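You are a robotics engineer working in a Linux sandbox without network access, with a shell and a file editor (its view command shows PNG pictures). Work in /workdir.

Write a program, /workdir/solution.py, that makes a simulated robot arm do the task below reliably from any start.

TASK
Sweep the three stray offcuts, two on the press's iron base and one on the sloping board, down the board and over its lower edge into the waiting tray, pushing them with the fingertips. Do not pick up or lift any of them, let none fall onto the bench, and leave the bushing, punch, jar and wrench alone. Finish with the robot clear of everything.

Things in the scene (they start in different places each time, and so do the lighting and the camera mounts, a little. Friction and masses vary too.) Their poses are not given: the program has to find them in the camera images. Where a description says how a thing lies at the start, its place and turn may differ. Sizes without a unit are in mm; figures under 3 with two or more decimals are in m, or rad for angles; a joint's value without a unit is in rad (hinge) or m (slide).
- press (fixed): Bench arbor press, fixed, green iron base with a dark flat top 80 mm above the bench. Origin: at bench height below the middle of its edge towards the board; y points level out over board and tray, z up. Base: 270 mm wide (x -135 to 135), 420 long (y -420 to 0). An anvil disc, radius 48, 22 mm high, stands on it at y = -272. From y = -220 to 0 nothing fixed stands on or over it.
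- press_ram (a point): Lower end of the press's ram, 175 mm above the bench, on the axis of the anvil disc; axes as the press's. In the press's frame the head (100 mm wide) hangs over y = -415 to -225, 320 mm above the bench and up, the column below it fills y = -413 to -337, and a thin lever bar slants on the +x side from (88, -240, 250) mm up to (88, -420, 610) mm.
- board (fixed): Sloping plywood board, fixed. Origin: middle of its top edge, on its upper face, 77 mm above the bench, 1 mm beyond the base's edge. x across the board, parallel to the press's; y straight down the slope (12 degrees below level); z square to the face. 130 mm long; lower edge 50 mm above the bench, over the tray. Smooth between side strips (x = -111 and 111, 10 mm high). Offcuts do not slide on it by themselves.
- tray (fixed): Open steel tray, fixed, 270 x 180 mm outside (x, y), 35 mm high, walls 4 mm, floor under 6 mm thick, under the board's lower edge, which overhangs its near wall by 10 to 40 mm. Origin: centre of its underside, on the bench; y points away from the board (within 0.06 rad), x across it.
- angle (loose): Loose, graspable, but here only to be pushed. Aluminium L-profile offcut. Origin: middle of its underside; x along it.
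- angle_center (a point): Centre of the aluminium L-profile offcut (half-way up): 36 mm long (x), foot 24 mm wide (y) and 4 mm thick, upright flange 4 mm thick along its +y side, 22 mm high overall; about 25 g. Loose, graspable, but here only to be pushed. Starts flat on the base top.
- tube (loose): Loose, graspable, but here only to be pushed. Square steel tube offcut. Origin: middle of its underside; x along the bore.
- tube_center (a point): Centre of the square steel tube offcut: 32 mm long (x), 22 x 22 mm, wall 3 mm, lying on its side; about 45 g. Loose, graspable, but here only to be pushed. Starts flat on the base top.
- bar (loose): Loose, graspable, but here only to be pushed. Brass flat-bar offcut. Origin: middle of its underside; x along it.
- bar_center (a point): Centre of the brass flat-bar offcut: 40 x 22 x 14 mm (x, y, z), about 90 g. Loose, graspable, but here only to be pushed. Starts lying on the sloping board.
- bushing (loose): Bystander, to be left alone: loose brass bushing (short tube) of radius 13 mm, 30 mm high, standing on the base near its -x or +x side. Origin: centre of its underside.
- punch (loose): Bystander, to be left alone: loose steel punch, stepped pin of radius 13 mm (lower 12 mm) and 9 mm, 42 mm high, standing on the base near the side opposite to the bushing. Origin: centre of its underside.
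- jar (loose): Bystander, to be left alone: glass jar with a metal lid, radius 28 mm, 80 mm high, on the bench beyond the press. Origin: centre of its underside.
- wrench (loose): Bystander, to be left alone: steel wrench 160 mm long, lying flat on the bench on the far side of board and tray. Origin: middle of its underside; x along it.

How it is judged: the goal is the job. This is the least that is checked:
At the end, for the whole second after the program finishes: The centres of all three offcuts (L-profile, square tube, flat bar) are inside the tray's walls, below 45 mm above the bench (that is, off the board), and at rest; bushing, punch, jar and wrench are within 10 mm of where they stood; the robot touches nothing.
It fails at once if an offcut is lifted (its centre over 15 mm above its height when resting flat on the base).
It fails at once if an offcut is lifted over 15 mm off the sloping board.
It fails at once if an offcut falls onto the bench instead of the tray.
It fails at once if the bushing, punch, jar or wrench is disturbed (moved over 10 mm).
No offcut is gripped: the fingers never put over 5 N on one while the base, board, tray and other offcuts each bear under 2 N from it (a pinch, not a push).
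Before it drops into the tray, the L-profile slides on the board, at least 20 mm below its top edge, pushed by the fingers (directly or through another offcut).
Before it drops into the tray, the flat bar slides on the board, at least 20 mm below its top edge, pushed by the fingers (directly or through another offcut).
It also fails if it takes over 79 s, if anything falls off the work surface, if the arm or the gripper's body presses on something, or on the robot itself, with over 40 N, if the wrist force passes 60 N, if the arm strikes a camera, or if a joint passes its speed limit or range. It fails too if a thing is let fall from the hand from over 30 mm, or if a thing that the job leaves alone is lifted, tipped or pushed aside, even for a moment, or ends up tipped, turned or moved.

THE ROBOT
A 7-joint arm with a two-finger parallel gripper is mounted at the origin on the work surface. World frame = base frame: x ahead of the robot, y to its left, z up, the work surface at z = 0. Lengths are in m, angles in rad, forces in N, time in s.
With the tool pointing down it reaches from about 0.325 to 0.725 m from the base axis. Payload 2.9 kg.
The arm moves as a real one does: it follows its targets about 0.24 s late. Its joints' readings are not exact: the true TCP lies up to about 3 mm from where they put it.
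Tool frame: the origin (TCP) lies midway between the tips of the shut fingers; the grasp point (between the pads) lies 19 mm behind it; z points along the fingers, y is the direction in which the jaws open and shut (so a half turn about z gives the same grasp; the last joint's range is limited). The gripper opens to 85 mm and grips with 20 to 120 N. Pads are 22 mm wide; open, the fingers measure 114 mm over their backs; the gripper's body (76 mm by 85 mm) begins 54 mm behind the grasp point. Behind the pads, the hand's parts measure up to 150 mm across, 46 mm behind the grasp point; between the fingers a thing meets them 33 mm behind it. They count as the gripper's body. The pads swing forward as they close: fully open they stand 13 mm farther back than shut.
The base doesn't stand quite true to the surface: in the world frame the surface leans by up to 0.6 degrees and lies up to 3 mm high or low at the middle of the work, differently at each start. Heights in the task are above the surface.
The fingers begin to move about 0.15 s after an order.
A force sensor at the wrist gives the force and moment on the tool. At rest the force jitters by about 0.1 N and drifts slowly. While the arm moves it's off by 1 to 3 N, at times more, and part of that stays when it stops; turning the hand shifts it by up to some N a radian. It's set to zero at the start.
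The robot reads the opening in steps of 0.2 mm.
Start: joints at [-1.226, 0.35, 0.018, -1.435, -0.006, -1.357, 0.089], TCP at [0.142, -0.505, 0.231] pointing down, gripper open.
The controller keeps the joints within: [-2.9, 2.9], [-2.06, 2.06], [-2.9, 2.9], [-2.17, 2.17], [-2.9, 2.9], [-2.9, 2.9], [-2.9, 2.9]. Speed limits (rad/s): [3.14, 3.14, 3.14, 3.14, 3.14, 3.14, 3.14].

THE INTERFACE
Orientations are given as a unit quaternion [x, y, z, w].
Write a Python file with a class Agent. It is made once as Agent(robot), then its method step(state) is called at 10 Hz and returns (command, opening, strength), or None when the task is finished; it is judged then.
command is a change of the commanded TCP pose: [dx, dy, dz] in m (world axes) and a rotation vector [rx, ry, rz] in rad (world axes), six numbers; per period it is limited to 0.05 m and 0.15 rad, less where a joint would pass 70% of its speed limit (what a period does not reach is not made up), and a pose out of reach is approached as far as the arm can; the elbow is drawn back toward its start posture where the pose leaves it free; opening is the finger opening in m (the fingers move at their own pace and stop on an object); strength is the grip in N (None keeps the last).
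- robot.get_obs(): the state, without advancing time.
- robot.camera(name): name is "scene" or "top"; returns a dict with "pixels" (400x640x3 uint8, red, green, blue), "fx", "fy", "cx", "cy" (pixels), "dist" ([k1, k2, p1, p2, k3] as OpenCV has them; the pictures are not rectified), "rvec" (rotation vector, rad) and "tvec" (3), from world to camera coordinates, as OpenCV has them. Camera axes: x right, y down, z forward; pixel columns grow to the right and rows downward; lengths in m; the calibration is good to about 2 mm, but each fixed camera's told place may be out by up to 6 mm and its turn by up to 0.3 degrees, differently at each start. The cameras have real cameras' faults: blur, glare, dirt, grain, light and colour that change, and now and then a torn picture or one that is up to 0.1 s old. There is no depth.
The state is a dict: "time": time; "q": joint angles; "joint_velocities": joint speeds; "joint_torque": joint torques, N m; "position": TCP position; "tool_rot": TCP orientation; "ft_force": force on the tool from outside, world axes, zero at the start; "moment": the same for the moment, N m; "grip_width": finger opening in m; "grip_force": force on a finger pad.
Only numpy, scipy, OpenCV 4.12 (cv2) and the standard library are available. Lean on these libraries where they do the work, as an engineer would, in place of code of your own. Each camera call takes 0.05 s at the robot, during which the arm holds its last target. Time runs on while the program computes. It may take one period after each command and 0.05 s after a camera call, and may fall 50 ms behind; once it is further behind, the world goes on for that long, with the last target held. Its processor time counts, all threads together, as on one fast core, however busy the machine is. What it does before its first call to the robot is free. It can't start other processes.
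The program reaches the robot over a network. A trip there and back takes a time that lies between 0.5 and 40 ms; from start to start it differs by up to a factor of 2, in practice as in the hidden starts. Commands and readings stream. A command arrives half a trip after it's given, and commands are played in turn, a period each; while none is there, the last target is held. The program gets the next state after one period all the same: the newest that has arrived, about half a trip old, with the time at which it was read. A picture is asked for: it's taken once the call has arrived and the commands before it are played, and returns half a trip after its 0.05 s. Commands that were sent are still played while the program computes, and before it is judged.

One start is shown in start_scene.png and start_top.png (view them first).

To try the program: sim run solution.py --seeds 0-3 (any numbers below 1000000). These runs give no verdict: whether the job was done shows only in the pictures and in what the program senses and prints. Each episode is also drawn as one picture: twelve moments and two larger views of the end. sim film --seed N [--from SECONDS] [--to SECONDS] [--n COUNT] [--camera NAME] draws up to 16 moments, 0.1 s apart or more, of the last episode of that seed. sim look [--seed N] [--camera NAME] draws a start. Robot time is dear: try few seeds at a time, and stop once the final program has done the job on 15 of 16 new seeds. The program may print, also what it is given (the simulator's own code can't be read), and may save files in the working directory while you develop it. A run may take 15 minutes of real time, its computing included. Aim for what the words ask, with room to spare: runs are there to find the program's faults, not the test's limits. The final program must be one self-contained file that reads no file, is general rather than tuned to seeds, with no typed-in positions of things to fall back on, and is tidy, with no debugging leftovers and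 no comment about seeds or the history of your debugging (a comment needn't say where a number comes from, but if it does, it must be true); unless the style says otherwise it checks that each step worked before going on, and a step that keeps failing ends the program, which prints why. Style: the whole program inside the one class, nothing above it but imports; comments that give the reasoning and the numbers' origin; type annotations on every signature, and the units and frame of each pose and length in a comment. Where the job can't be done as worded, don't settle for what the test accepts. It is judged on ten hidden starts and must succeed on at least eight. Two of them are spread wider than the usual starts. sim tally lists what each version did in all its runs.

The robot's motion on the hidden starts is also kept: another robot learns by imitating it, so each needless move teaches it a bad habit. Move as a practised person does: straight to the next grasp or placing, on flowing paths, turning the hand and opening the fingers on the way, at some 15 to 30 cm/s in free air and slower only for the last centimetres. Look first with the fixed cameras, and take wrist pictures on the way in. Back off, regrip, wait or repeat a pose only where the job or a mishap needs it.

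View /workdir/start_scene.png

View /workdir/start_top.png

```bash
cd /workdir; ls -la; sim --help; sim run --help; sim look --help; sim film --help; nproc; python3 -c "import sys,numpy,scipy;print(sys.version,numpy.__version__,scipy.__version__)"
```

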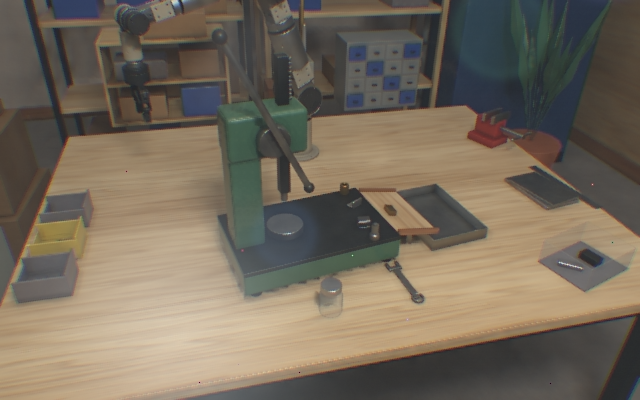

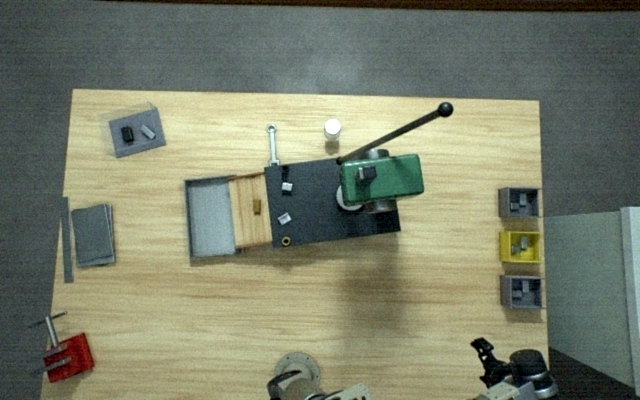

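```text
total 684
drwxr-xr-x  3 agent agent   4096 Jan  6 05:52 .
drwxr-xr-x 23 root  root    4096 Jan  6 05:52 ..
drwxr-xr-x  2 agent agent   4096 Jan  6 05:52 pics
-rw-r--r--  1 agent agent 282661 Jan  1  1970 start_scene.png
-rw-r--r--  1 agent agent 398908 Jan  1  1970 start_top.png
usage: sim [-h] {run,look,film,tally} ...

positional arguments:
  {run,look,film,tally}

options:
  -h, --help            show this help message and exit
usage: sim run [-h] [--seeds SEEDS] [--film] program

positional arguments:
  program

options:
  -h, --help     show this help message and exit
  --seeds SEEDS
  --film
usage: sim look [-h] [--seed SEED] [--camera CAMERA]

options:
  -h, --help       show this help message and exit
  --seed SEED
  --camera CAMERA
usage: sim film [-h] [--seed SEED] [--from START] [--to STOP] [--n N]
                [--camera CAMERA]

options:
  -h, --help       show this help message and exit
  --seed SEED
  --from START
  --to STOP
  --n N
  --camera CAMERA
4
3.13.15 (main, Aug  5 2026, 12:25:43) [GCC 15.3.0] 2.3.5 1.16.1
```

```bash
cd /workdir; mkdir -p data; cat > grab.py <<'E'
import numpy as np, pickle, time, os
class Agent:
    def __init__(s, robot): s.r=robot
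    def step(s, st):
        d={'st':st,'top':[],'scene':[]}
        for i in range(5):
            for n in ('top','scene'): d[n].append(s.r.camera(n))
        k=len(os.listdir('data'))
        pickle.dump(d,open(f'data/g{k:02d}.pkl','wb'))
        print(k, s.r.get_obs()['time'])
        if k==0:
            print(st)
            for n in ('top','scene'): print({a:b for a,b in d[n][0].items() if a!='pixels'})
        return None
E
time sim run grab.py --seeds 0-3; ls data pics
```

```text
seed 0: ran (1.83 s)
  peaks (forces smoothed over 0.04 s; joint_speed as a share of its limit): {'wrist_N': 0.01, 'joint_speed': 0.0}
  printed:
    2 0.5333
seed 1: ran (1.82 s)
  peaks (forces smoothed over 0.04 s; joint_speed as a share of its limit): {'wrist_N': 0.96, 'joint_speed': 0.0}
  printed:
    3 0.525
seed 2: ran (1.82 s)
  peaks (forces smoothed over 0.04 s; joint_speed as a share of its limit): {'wrist_N': 0.12, 'joint_speed': 0.0}
  printed:
    0 0.525
    {'time': 0.0, 'q': array([-1.22195075,  0.35469015,  0.02226691, -1.43476876, -0.00628009,
           -1.35690337,  0.09058572]), 'joint_velocities': array([ 0.00341684,  0.00117605,  0.00293854, -0.00175914,  0.0022923 ,
            0.00119281,  0.00064812]), 'joint_torque': array([-1.31675912e-01, -2.33384011e+01, -1.57690699e+00,  1.72596449e+01,
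           -2.06482447e+00,  3.70079701e-04, -1.72857597e-03]), 'position': array([ 0.14618873, -0.50459586,  0.22844754]), 'tool_rot': array([ 0.79901781, -0.60130227, -0.00156856, -0.00191384]), 'ft_force': array([0., 0., 0.]), 'moment': array([ 0.00052578,  0.00274305, -0.00149397]), 'grip_force': 0.0, 'grip_width': 0.08537399999999999}
    {'fx': 366.26666666666665, 'fy': 366.26666666666665, 'cx': 319.5, 'cy': 199.5, 'dist': array([-0.05,  0.06,  0.  ,  0.  ,  0.  ]), 'rvec': array([ 2.18230374, -2.14825882,  0.15625759]), 'tvec': array([-0.06691781,  0.60691413,  1.21455383])}
    {'fx': 513.8888888888889, 'fy': 513.8888888888889, 'cx': 319.5, 'cy': 199.5, 'dist': array([0., 0., 0., 0., 0.]), 'rvec': array([ 1.7887082 ,  1.3588984 , -0.75414227]), 'tvec': array([-0.10046897, -0.22579365,  1.92304691])}
seed 3: ran (1.83 s)
  peaks (forces smoothed over 0.04 s; joint_speed as a share of its limit): {'wrist_N': 0.16, 'joint_speed': 0.0}
  printed:
    1 0.5333
4 run
data:
g00.pkl
g01.pkl
g02.pkl
g03.pkl

pics:

real	0m15.986s
user	0m0.032s
sys	0m0.004s
```

```bash
cd /workdir; sim run grab.py --seeds 4-23 | grep -A1 -c printed; ls data pics; cat > view.py <<'E'
import pickle,cv2,numpy as np,sys,glob
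fs=sorted(glob.glob('data/g*.pkl'))
def crop(c,img,ctr,w,h,k):
    p,_=cv2.projectPoints(np.array([ctr],float),c['rvec'],c['tvec'],np.array([[c['fx'],0,c['cx']],[0,c['fy'],c['cy']],[0,0,1]]),c['dist'])
    u,v=p.ravel().astype(int)
    return cv2.resize(img[v-h:v+h,u-w:u+w],None,fx=k,fy=k,interpolation=cv2.INTER_CUBIC)
for cam in ('top','scene'):
  for j in range(0,len(fs),12):
    T=[]
    for f in fs[j:j+12]:
        d=pickle.load(open(f,'rb')); c=d[cam][0]
        img=np.median([x['pixels'] for x in d[cam]],0).astype(np.uint8)
        T.append(cv2.resize(img[:,:,::-1],None,fx=.8,fy=.8,interpolation=cv2.INTER_AREA))
    cv2.imwrite(f'pics/all_{cam}{j}.png',np.vstack([np.hstack(T[i:i+3]) for i in range(0,12,3)]))
E
python3 view.py
```

View /workdir/pics/all_top0.png

View /workdir/pics/all_scene0.png

```text
20
data:
g00.pkl
g01.pkl
g02.pkl
g03.pkl
g04.pkl
g05.pkl
g06.pkl
g07.pkl
g08.pkl
g09.pkl
g10.pkl
g11.pkl
g12.pkl
g13.pkl
g14.pkl
g15.pkl
g16.pkl
g17.pkl
g18.pkl
g19.pkl
g20.pkl
g21.pkl
g22.pkl
g23.pkl

pics:
```

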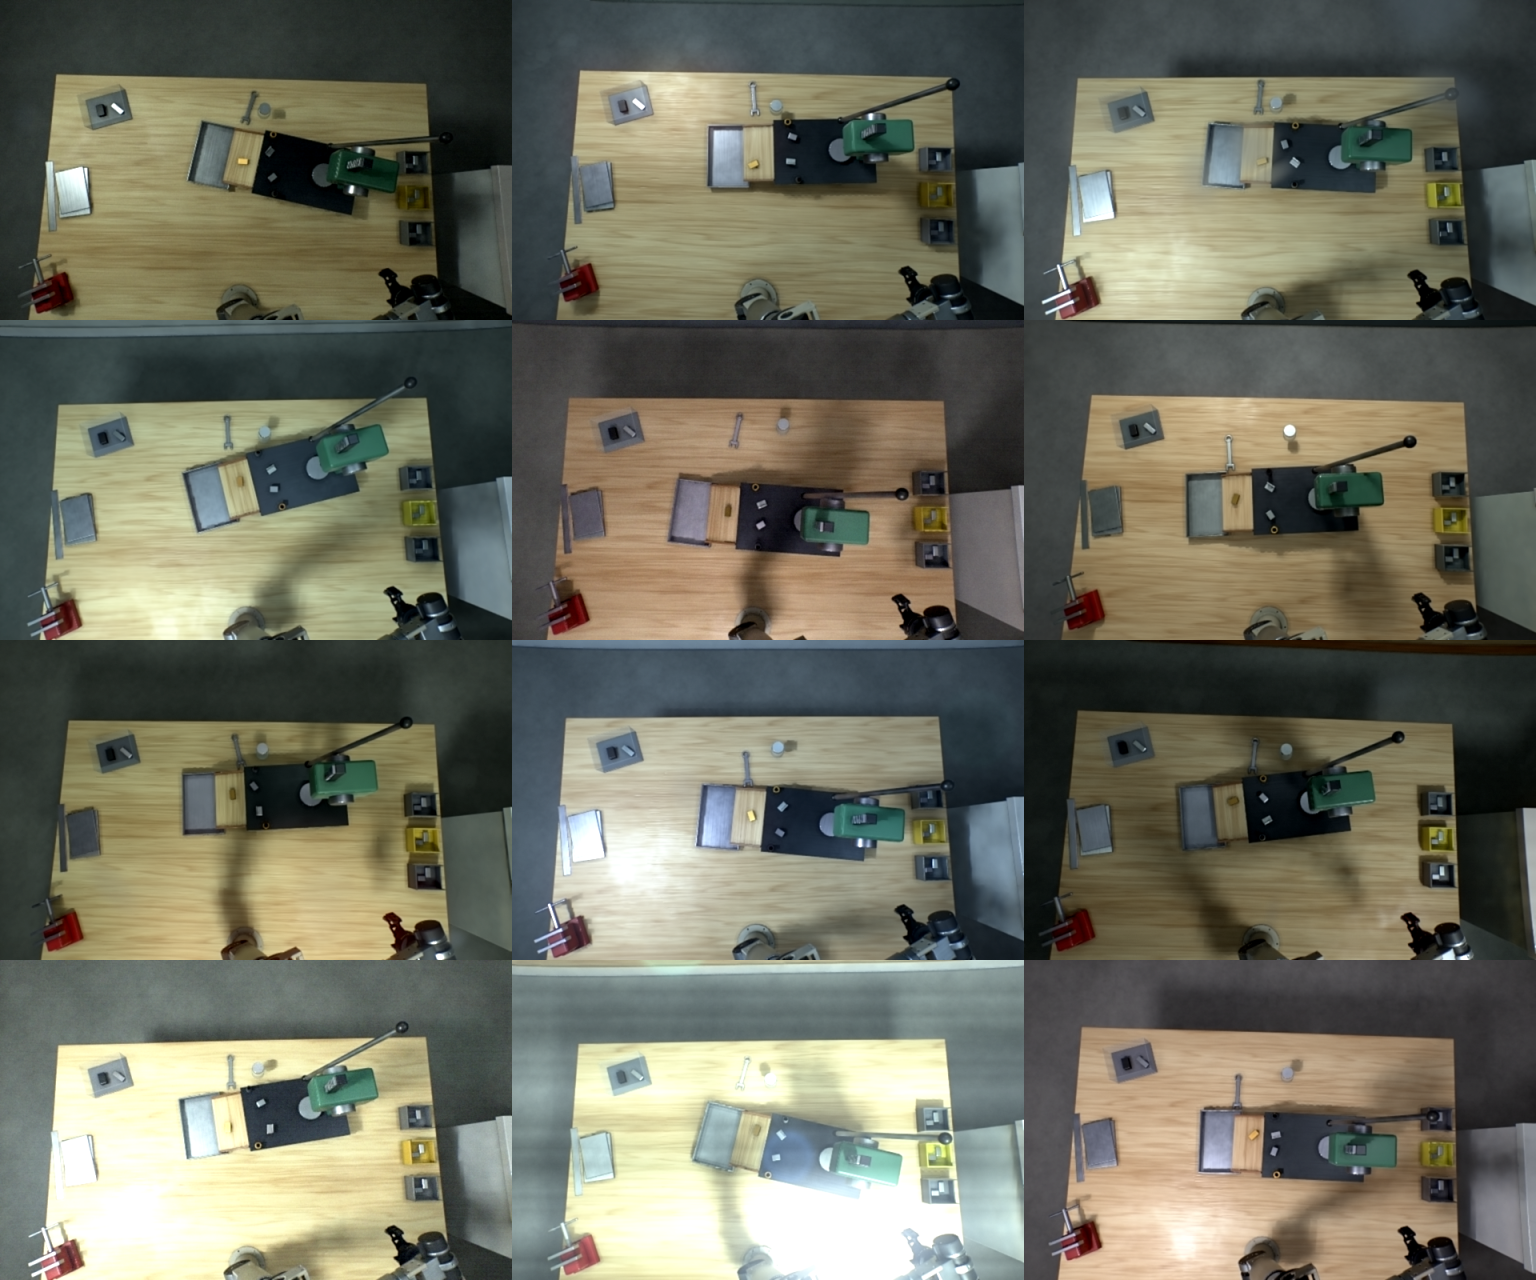

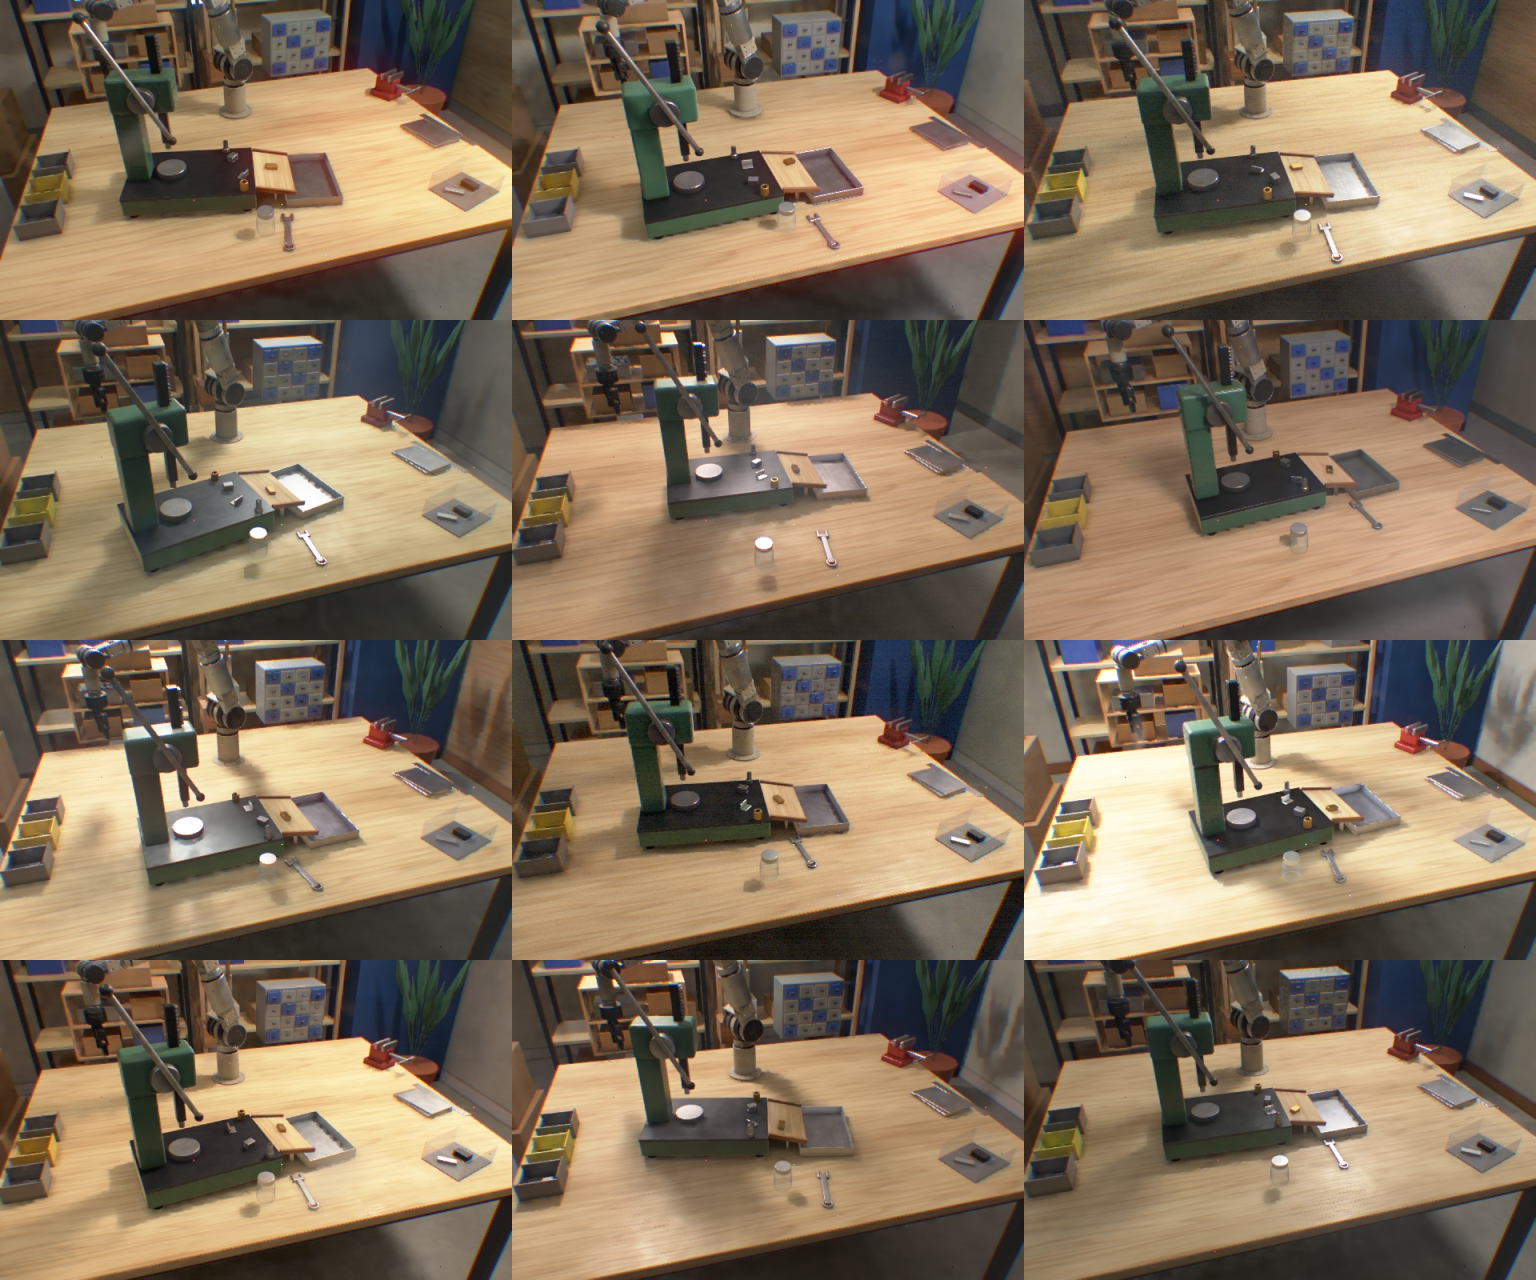

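```bash
cd /workdir; cat > lib.py <<'E'
import pickle,cv2,numpy as np,glob
fs=sorted(glob.glob('data/g*.pkl'))
def proj(c,P):
    R=cv2.Rodrigues(np.array(c['rvec']))[0]; X=P@R.T+c['tvec']; x=X[...,0]/X[...,2]; y=X[...,1]/X[...,2]
    r=x*x+y*y; k=c['dist']; g=1+k[0]*r+k[1]*r*r+k[4]*r**3
    return np.stack([c['fx']*x*g+c['cx'],c['fy']*y*g+c['cy']],-1)
def load(f):
    d=pickle.load(open(f,'rb')); o={}
    for n in ('top','scene'):
        c=dict(d[n][0]); c['pixels']=np.median([x['pixels'] for x in d[n]],0).astype(np.uint8); o[n]=c
    return o
E
cat > v2.py <<'E'
from lib import *
T=[]
for f in fs:
    o=load(f); row=[]
    for n in o:
        c=o[n]; R=cv2.Rodrigues(c['rvec'])[0]; print(n,(-R.T@c['tvec']).round(3),end=' ')
        X,Y=np.meshgrid(np.arange(.8,.25,-.0015),np.arange(.4,-.4,-.0015),indexing='ij')
        uv=proj(c,np.stack([X,Y,X*0+.08],-1)).astype(np.float32)
        im=cv2.remap(c['pixels'],uv[...,0],uv[...,1],cv2.INTER_CUBIC)[:,:,::-1]
        row.append((255*(im/255)**.7).astype(np.uint8))
    print()
    T.append(np.hstack(row))
for j in (0,8,16): cv2.imwrite(f'pics/o{j}.png',np.vstack([np.hstack(T[i:i+2]) for i in range(j,j+8,2)]))
E
python3 v2.py
```

View /workdir/pics/o16.png

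```text
top [ 0.451 -0.035  1.282] scene [ 1.706 -0.348  0.853] 
top [ 0.454 -0.047  1.28 ] scene [ 1.699 -0.36   0.862] 
top [ 0.46  -0.061  1.259] scene [ 1.689 -0.353  0.868] 
top [ 0.452 -0.043  1.278] scene [ 1.698 -0.369  0.82 ] 
top [ 0.488 -0.06   1.274] scene [ 1.696 -0.355  0.854] 
top [ 0.433 -0.063  1.262] scene [ 1.679 -0.372  0.832] 
top [ 0.45  -0.054  1.285] scene [ 1.71  -0.33   0.851] 
top [ 0.452 -0.042  1.268] scene [ 1.695 -0.367  0.85 ] 
top [ 0.478 -0.034  1.273] scene [ 1.725 -0.348  0.824] 
top [ 0.461 -0.039  1.282] scene [ 1.702 -0.338  0.833] 
top [ 0.444 -0.047  1.285] scene [ 1.68  -0.329  0.855] 
top [ 0.487 -0.058  1.29 ] scene [ 1.697 -0.346  0.845] 
top [ 0.453 -0.03   1.271] scene [ 1.689 -0.338  0.873] 
top [ 0.484 -0.05   1.285] scene [ 1.718 -0.349  0.85 ] 
top [ 0.467 -0.039  1.274] scene [ 1.703 -0.355  0.853] 
top [ 0.447 -0.049  1.28 ] scene [ 1.689 -0.379  0.836] 
top [ 0.455 -0.061  1.283] scene [ 1.714 -0.348  0.842] 
top [ 0.477 -0.041  1.268] scene [ 1.7   -0.37   0.854] 
top [ 0.452 -0.063  1.281] scene [ 1.694 -0.346  0.844] 
top [ 0.468 -0.057  1.276] scene [ 1.712 -0.358  0.848] 
top [ 0.467 -0.018  1.284] scene [ 1.695 -0.357  0.878] 
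top [ 0.485 -0.021  1.27 ] scene [ 1.697 -0.363  0.861] 
top [ 0.451 -0.052  1.254] scene [ 1.704 -0.329  0.856] 
top [ 0.46  -0.033  1.293] scene [ 1.692 -0.339  0.852]
```

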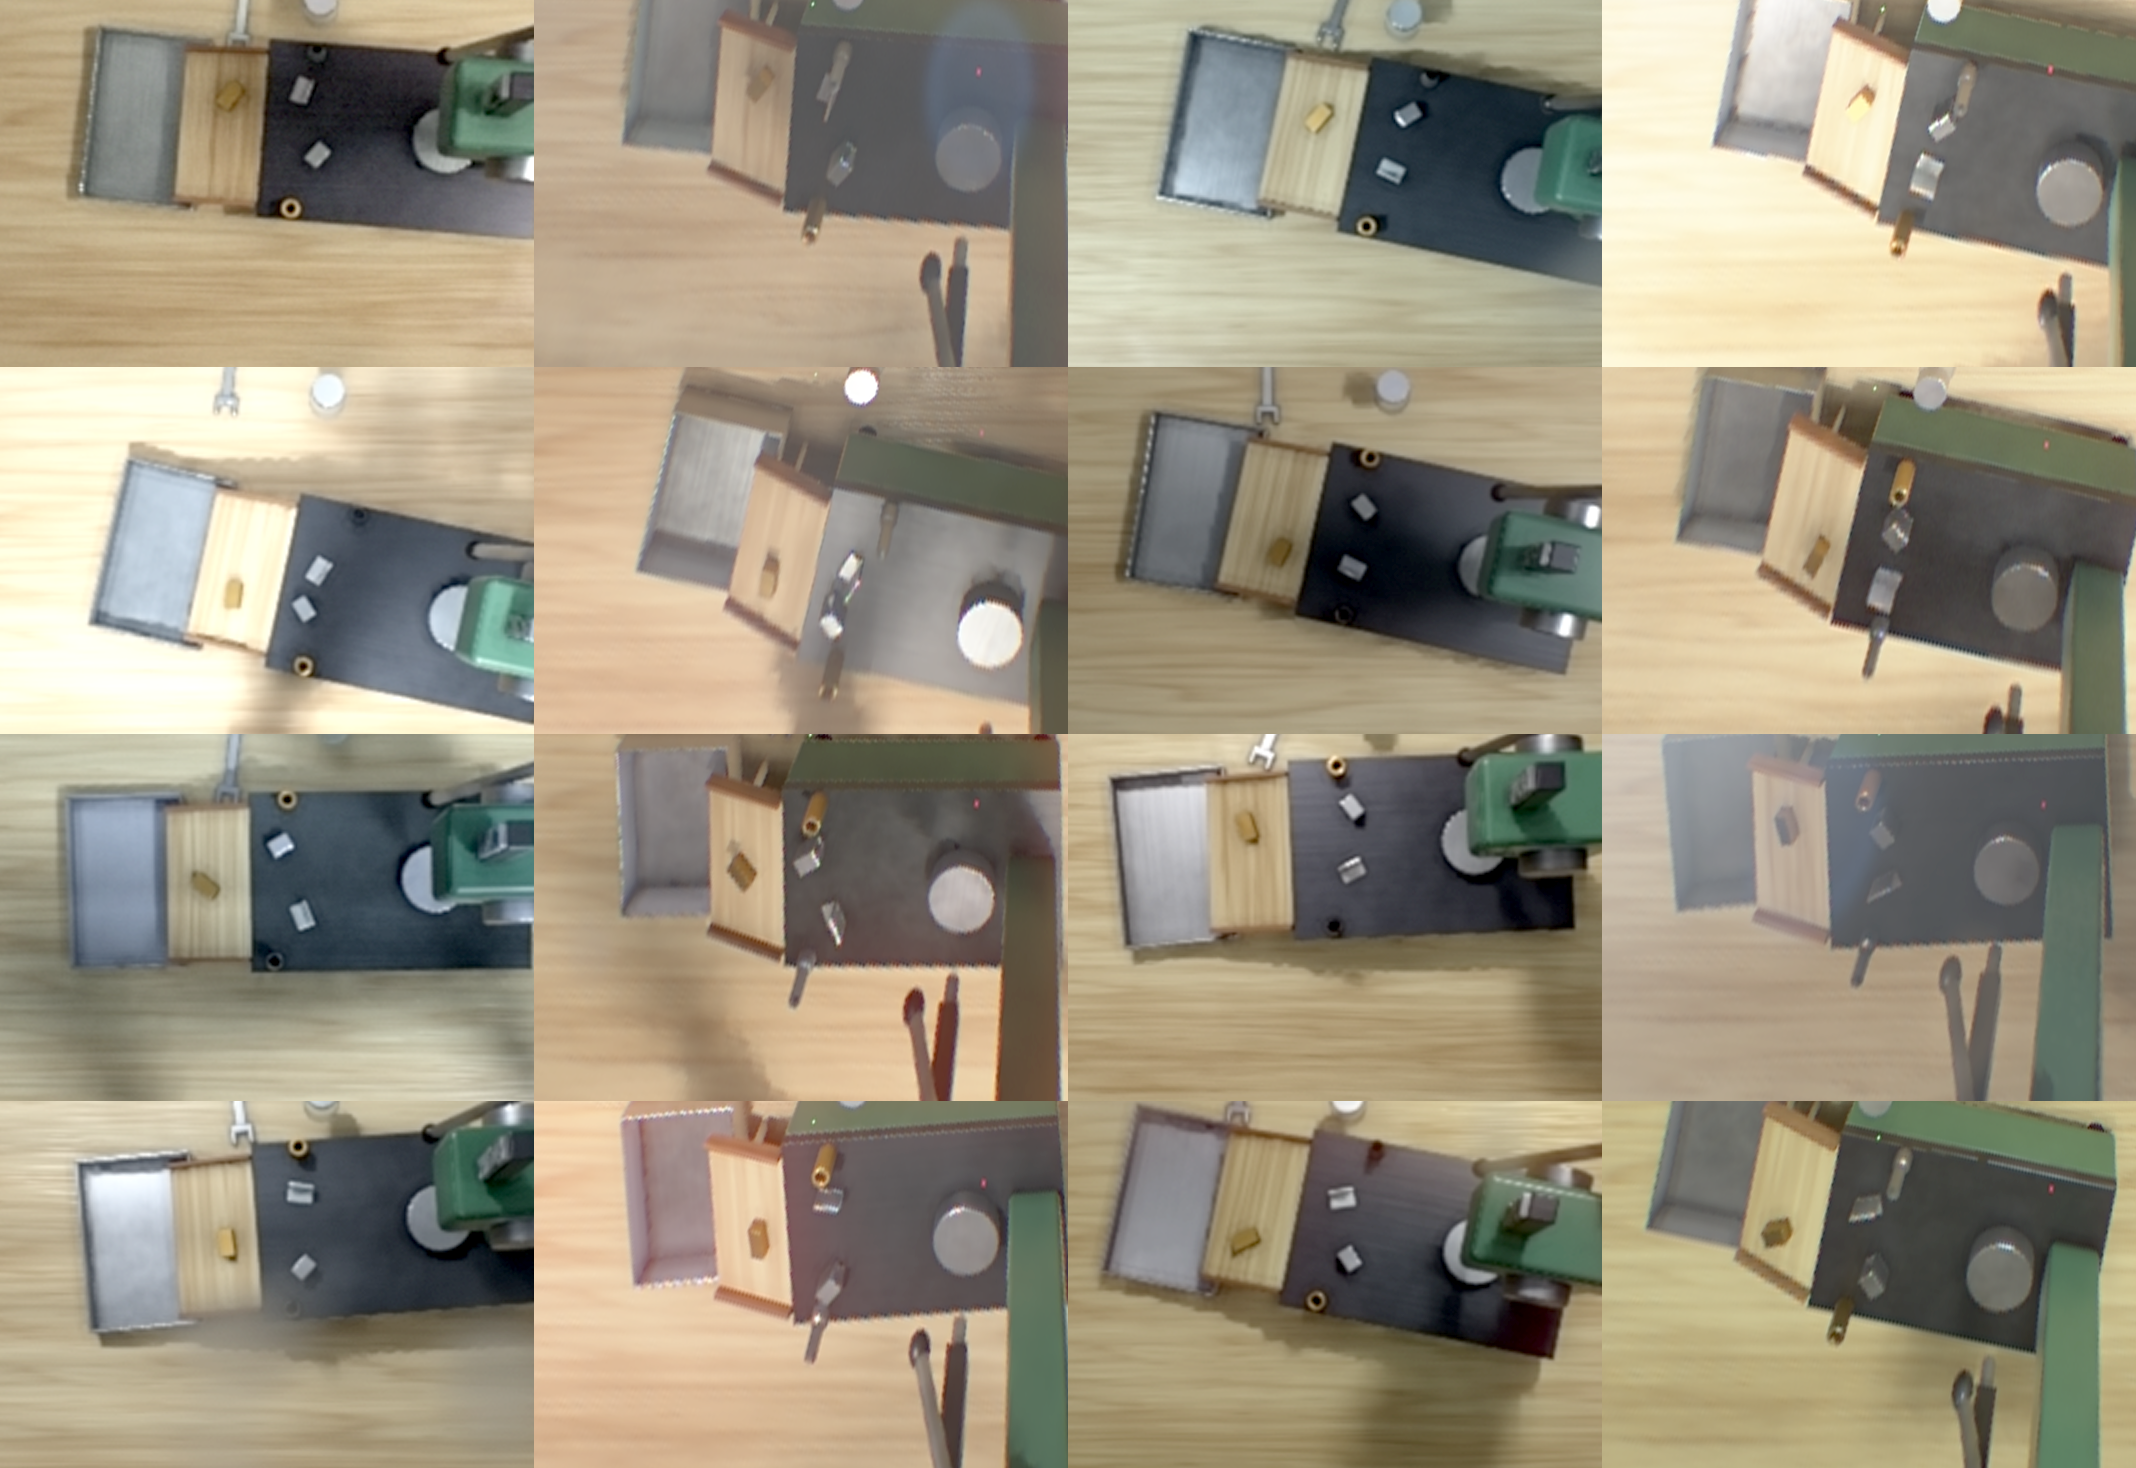

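```bash
cd /workdir; cat > fit.py <<'E'
from lib import *
from scipy.optimize import least_squares
from scipy.ndimage import map_coordinates, gaussian_filter1d
import time
def W(pose,P):
    c,s=np.cos(pose[2]),np.sin(pose[2]); P=np.asarray(P,float)
    return np.stack([pose[0]+c*P[...,0]-s*P[...,1],pose[1]+s*P[...,0]+c*P[...,1],P[...,2]],-1)
def samp(c,img,P):
    uv=proj(c,P).astype(np.float32)
    return cv2.remap(img,uv[...,0],uv[...,1],cv2.INTER_CUBIC,borderMode=cv2.BORDER_REPLICATE)
def coarse(c):
    g=np.log(c['pixels'][...,0].astype(np.float32)+10); st=.005
    X,Y=np.meshgrid(np.arange(-.4,.4,st),np.arange(-.55,.45,st),indexing='ij')
    best=(-9,)
    for yaw in np.arange(-.7,.71,.04):
        p=(.55,0,yaw); im=samp(c,g,W(p,np.stack([X,Y,X*0+.08],-1)))
        def box(x,y,w,h): return np.roll(cv2.blur(im,(int(round(h/st)),int(round(w/st)))),(-int(round(x/st)),-int(round(y/st))),(0,1))
        a=box(0,.02,.205,.035)-box(0,-.02,.205,.035)
        b=box(.155,-.1,.035,.195)-box(.115,-.1,.035,.195)
        d=box(-.155,-.1,.035,.195)-box(-.115,-.1,.035,.195)
        s=np.cbrt(np.maximum(a,0)*np.maximum(b,0)*np.maximum(d,0))[35:-35,42:-10]
        i,j=np.unravel_index(s.argmax(),s.shape)
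        if s[i,j]>best[0]: best=(s[i,j],np.r_[W(p,[X[i+35,0],Y[0,j+42],0])[:2],yaw])
    return best
def fine(c,pose,scene=False):
    g=c['pixels'][...,0].astype(np.float32)
    E=[([x,.0005,.079],[0,1,0]) for x in np.arange(-.1,.101,.008)]
    for s in ((-1,) if scene else (-1,1)): E+=[([s*.135,y,.08],[s,0,0]) for y in np.arange(-.22,-.009,.008)]
    P,N=np.array(E).transpose(1,0,2); t=np.arange(-.014,.0141,.001)
    for it in range(2):
        pr=samp(c,g,W(pose,P[:,None]+N[:,None]*t[None,:,None]))
        d=np.maximum(gaussian_filter1d(pr,1.5,axis=1,order=1),0); d=np.maximum(d-.5*d.max(1,keepdims=True),0)+1e-9
        off=(d*t).sum(1)/d.sum(1); Q=W(pose,P+N*off[:,None])
        def res(p): return ((Q-W(p,P))*W((0,0,p[2]),N)).sum(1)
        r=least_squares(res,pose,loss='cauchy',f_scale=.001); pose=r.x
    return pose,r.fun
if __name__=='__main__':
    T=[];PP=[]
    for f in fs:
        o=load(f); t0=time.time(); s,p0=coarse(o['top']); t1=time.time(); p,r=fine(o['top'],p0); p2,r2=fine(o['scene'],p,True)
        print(f[-6:-4],round(s,2),p.round(3),'co',((p0-p)*1e3).round(0),'sc',((p2-p)*1e3).round(1),'res',(np.median(abs(r))*1e3).round(2),(np.median(r[26:53])*1e3).round(1),(np.median(abs(r2))*1e3).round(2),round(t1-t0,2))
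        PP.append(p)
        Y,X=np.meshgrid(np.arange(.3,-.2,-.001),np.arange(.16,-.16,-.001))
        Z=np.where(Y>0,np.maximum(.077-Y*.2126,.05),.08)+.01
        im=samp(o['top'],o['top']['pixels'],W(p,np.stack([X,Y,Z],-1)))[:,:,::-1]
        T.append((255*(im/255)**.7).astype(np.uint8))
    np.save('poses.npy',PP)
    cv2.imwrite('pics/r.png',np.vstack([np.hstack(T[i:i+4]) for i in range(0,24,4)]))
E
python3 fit.py
```

View /workdir/pics/r.png

```text
00 2.36 [ 0.598 -0.067 -0.205] co [-5. -2. 25.] sc [-0.4  2.   8.8] res 0.4 -0.5 0.6 0.13
01 1.3 [ 0.612 -0.054  0.038] co [-3. -2. 22.] sc [11.9 -0.2  8.3] res 0.41 0.8 0.25 0.14
02 1.13 [ 0.623 -0.028 -0.059] co [ 0. -2. -1.] sc [0.6 2.9 0. ] res 0.24 0.1 0.63 0.14
03 1.05 [ 0.579 -0.031  0.224] co [ 4. -2. -4.] sc [ 12.  -11.5   5.1] res 0.46 -0.6 0.36 0.14
04 1.15 [ 0.457  0.059 -0.061] co [2. 1. 1.] sc [-2.6  1.9  2.9] res 0.28 0.0 0.45 0.14
05 1.3 [0.504 0.075 0.073] co [  2.  -2. -13.] sc [-6.1  9.1 -0.3] res 0.39 -0.8 0.4 0.14
06 1.55 [0.608 0.007 0.063] co [ 1.  2. -3.] sc [-12.8   2.7   2.2] res 0.66 -1.1 0.41 0.14
07 1.55 [ 0.515 -0.037 -0.113] co [ 1. -0. 13.] sc [-0.3 -5.   8.2] res 0.32 -0.1 0.43 0.13
08 1.65 [0.552 0.075 0.142] co [-2.  0. -2.] sc [17.9 -2.2 -1.8] res 0.3 -0.2 0.28 0.13
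09 1.45 [ 0.613 -0.004  0.136] co [-1. -2.  4.] sc [-6.4 -0.5  0.3] res 0.4 -0.4 0.38 0.13
10 0.55 [ 0.494 -0.023 -0.231] co [  8.  -0. -29.] sc [  6.8  -6.3 -10.9] res 0.57 -0.8 0.38 0.14
11 1.08 [ 0.473  0.006 -0.024] co [2. 0. 4.] sc [2.4 5.4 1. ] res 0.31 0.1 0.2 0.14
12 1.61 [ 0.6    0.043 -0.163] co [-3.  1. 23.] sc [16.4 -6.4  0. ] res 0.4 -0.5 0.33 0.14
13 1.35 [ 0.642  0.008 -0.121] co [-1. -2. 21.] sc [-0.3 -3.9 -1. ] res 0.22 0.1 0.26 0.14
14 0.93 [0.497 0.056 0.186] co [-5. -3. 34.] sc [ 4.  -2.4 -3.2] res 0.37 -0.1 0.39 0.14
15 1.09 [0.546 0.043 0.064] co [-5.  1. 36.] sc [11.7 -2.4  2.4] res 0.59 -0.7 0.63 0.14
16 1.47 [ 0.609  0.006 -0.078] co [-3.  0. 18.] sc [8.8 9.8 1.5] res 0.23 -0.0 0.41 0.14
17 1.59 [ 0.585 -0.029 -0.207] co [  4.  -1. -13.] sc [13.6 -8.9 10. ] res 0.42 -0.4 0.41 0.13
18 1.15 [ 0.48  -0.023 -0.211] co [ 3. -3. -9.] sc [13.9  2.3  2.8] res 0.62 -2.0 0.55 0.13
19 1.68 [ 0.558  0.033 -0.219] co [-0.  1. -1.] sc [-9.2 -3.7  1.9] res 0.54 -1.3 0.41 0.13
20 1.18 [0.578 0.025 0.013] co [  3.  -1. -33.] sc [ 7.5  1.4 -4.4] res 0.26 0.1 0.41 0.13
21 0.83 [0.626 0.067 0.039] co [-5. -3. 21.] sc [-13.   -4.6  -1. ] res 0.48 0.2 0.26 0.13
22 0.89 [0.602 0.016 0.072] co [-3. -6. 28.] sc [-1.6  5.1 -1.2] res 0.47 -0.7 0.26 0.13
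23 0.82 [ 0.627  0.058 -0.198] co [-5. -0. 18.] sc [-2.7  7.9 -2.2] res 0.37 0.5 0.35 0.16
```

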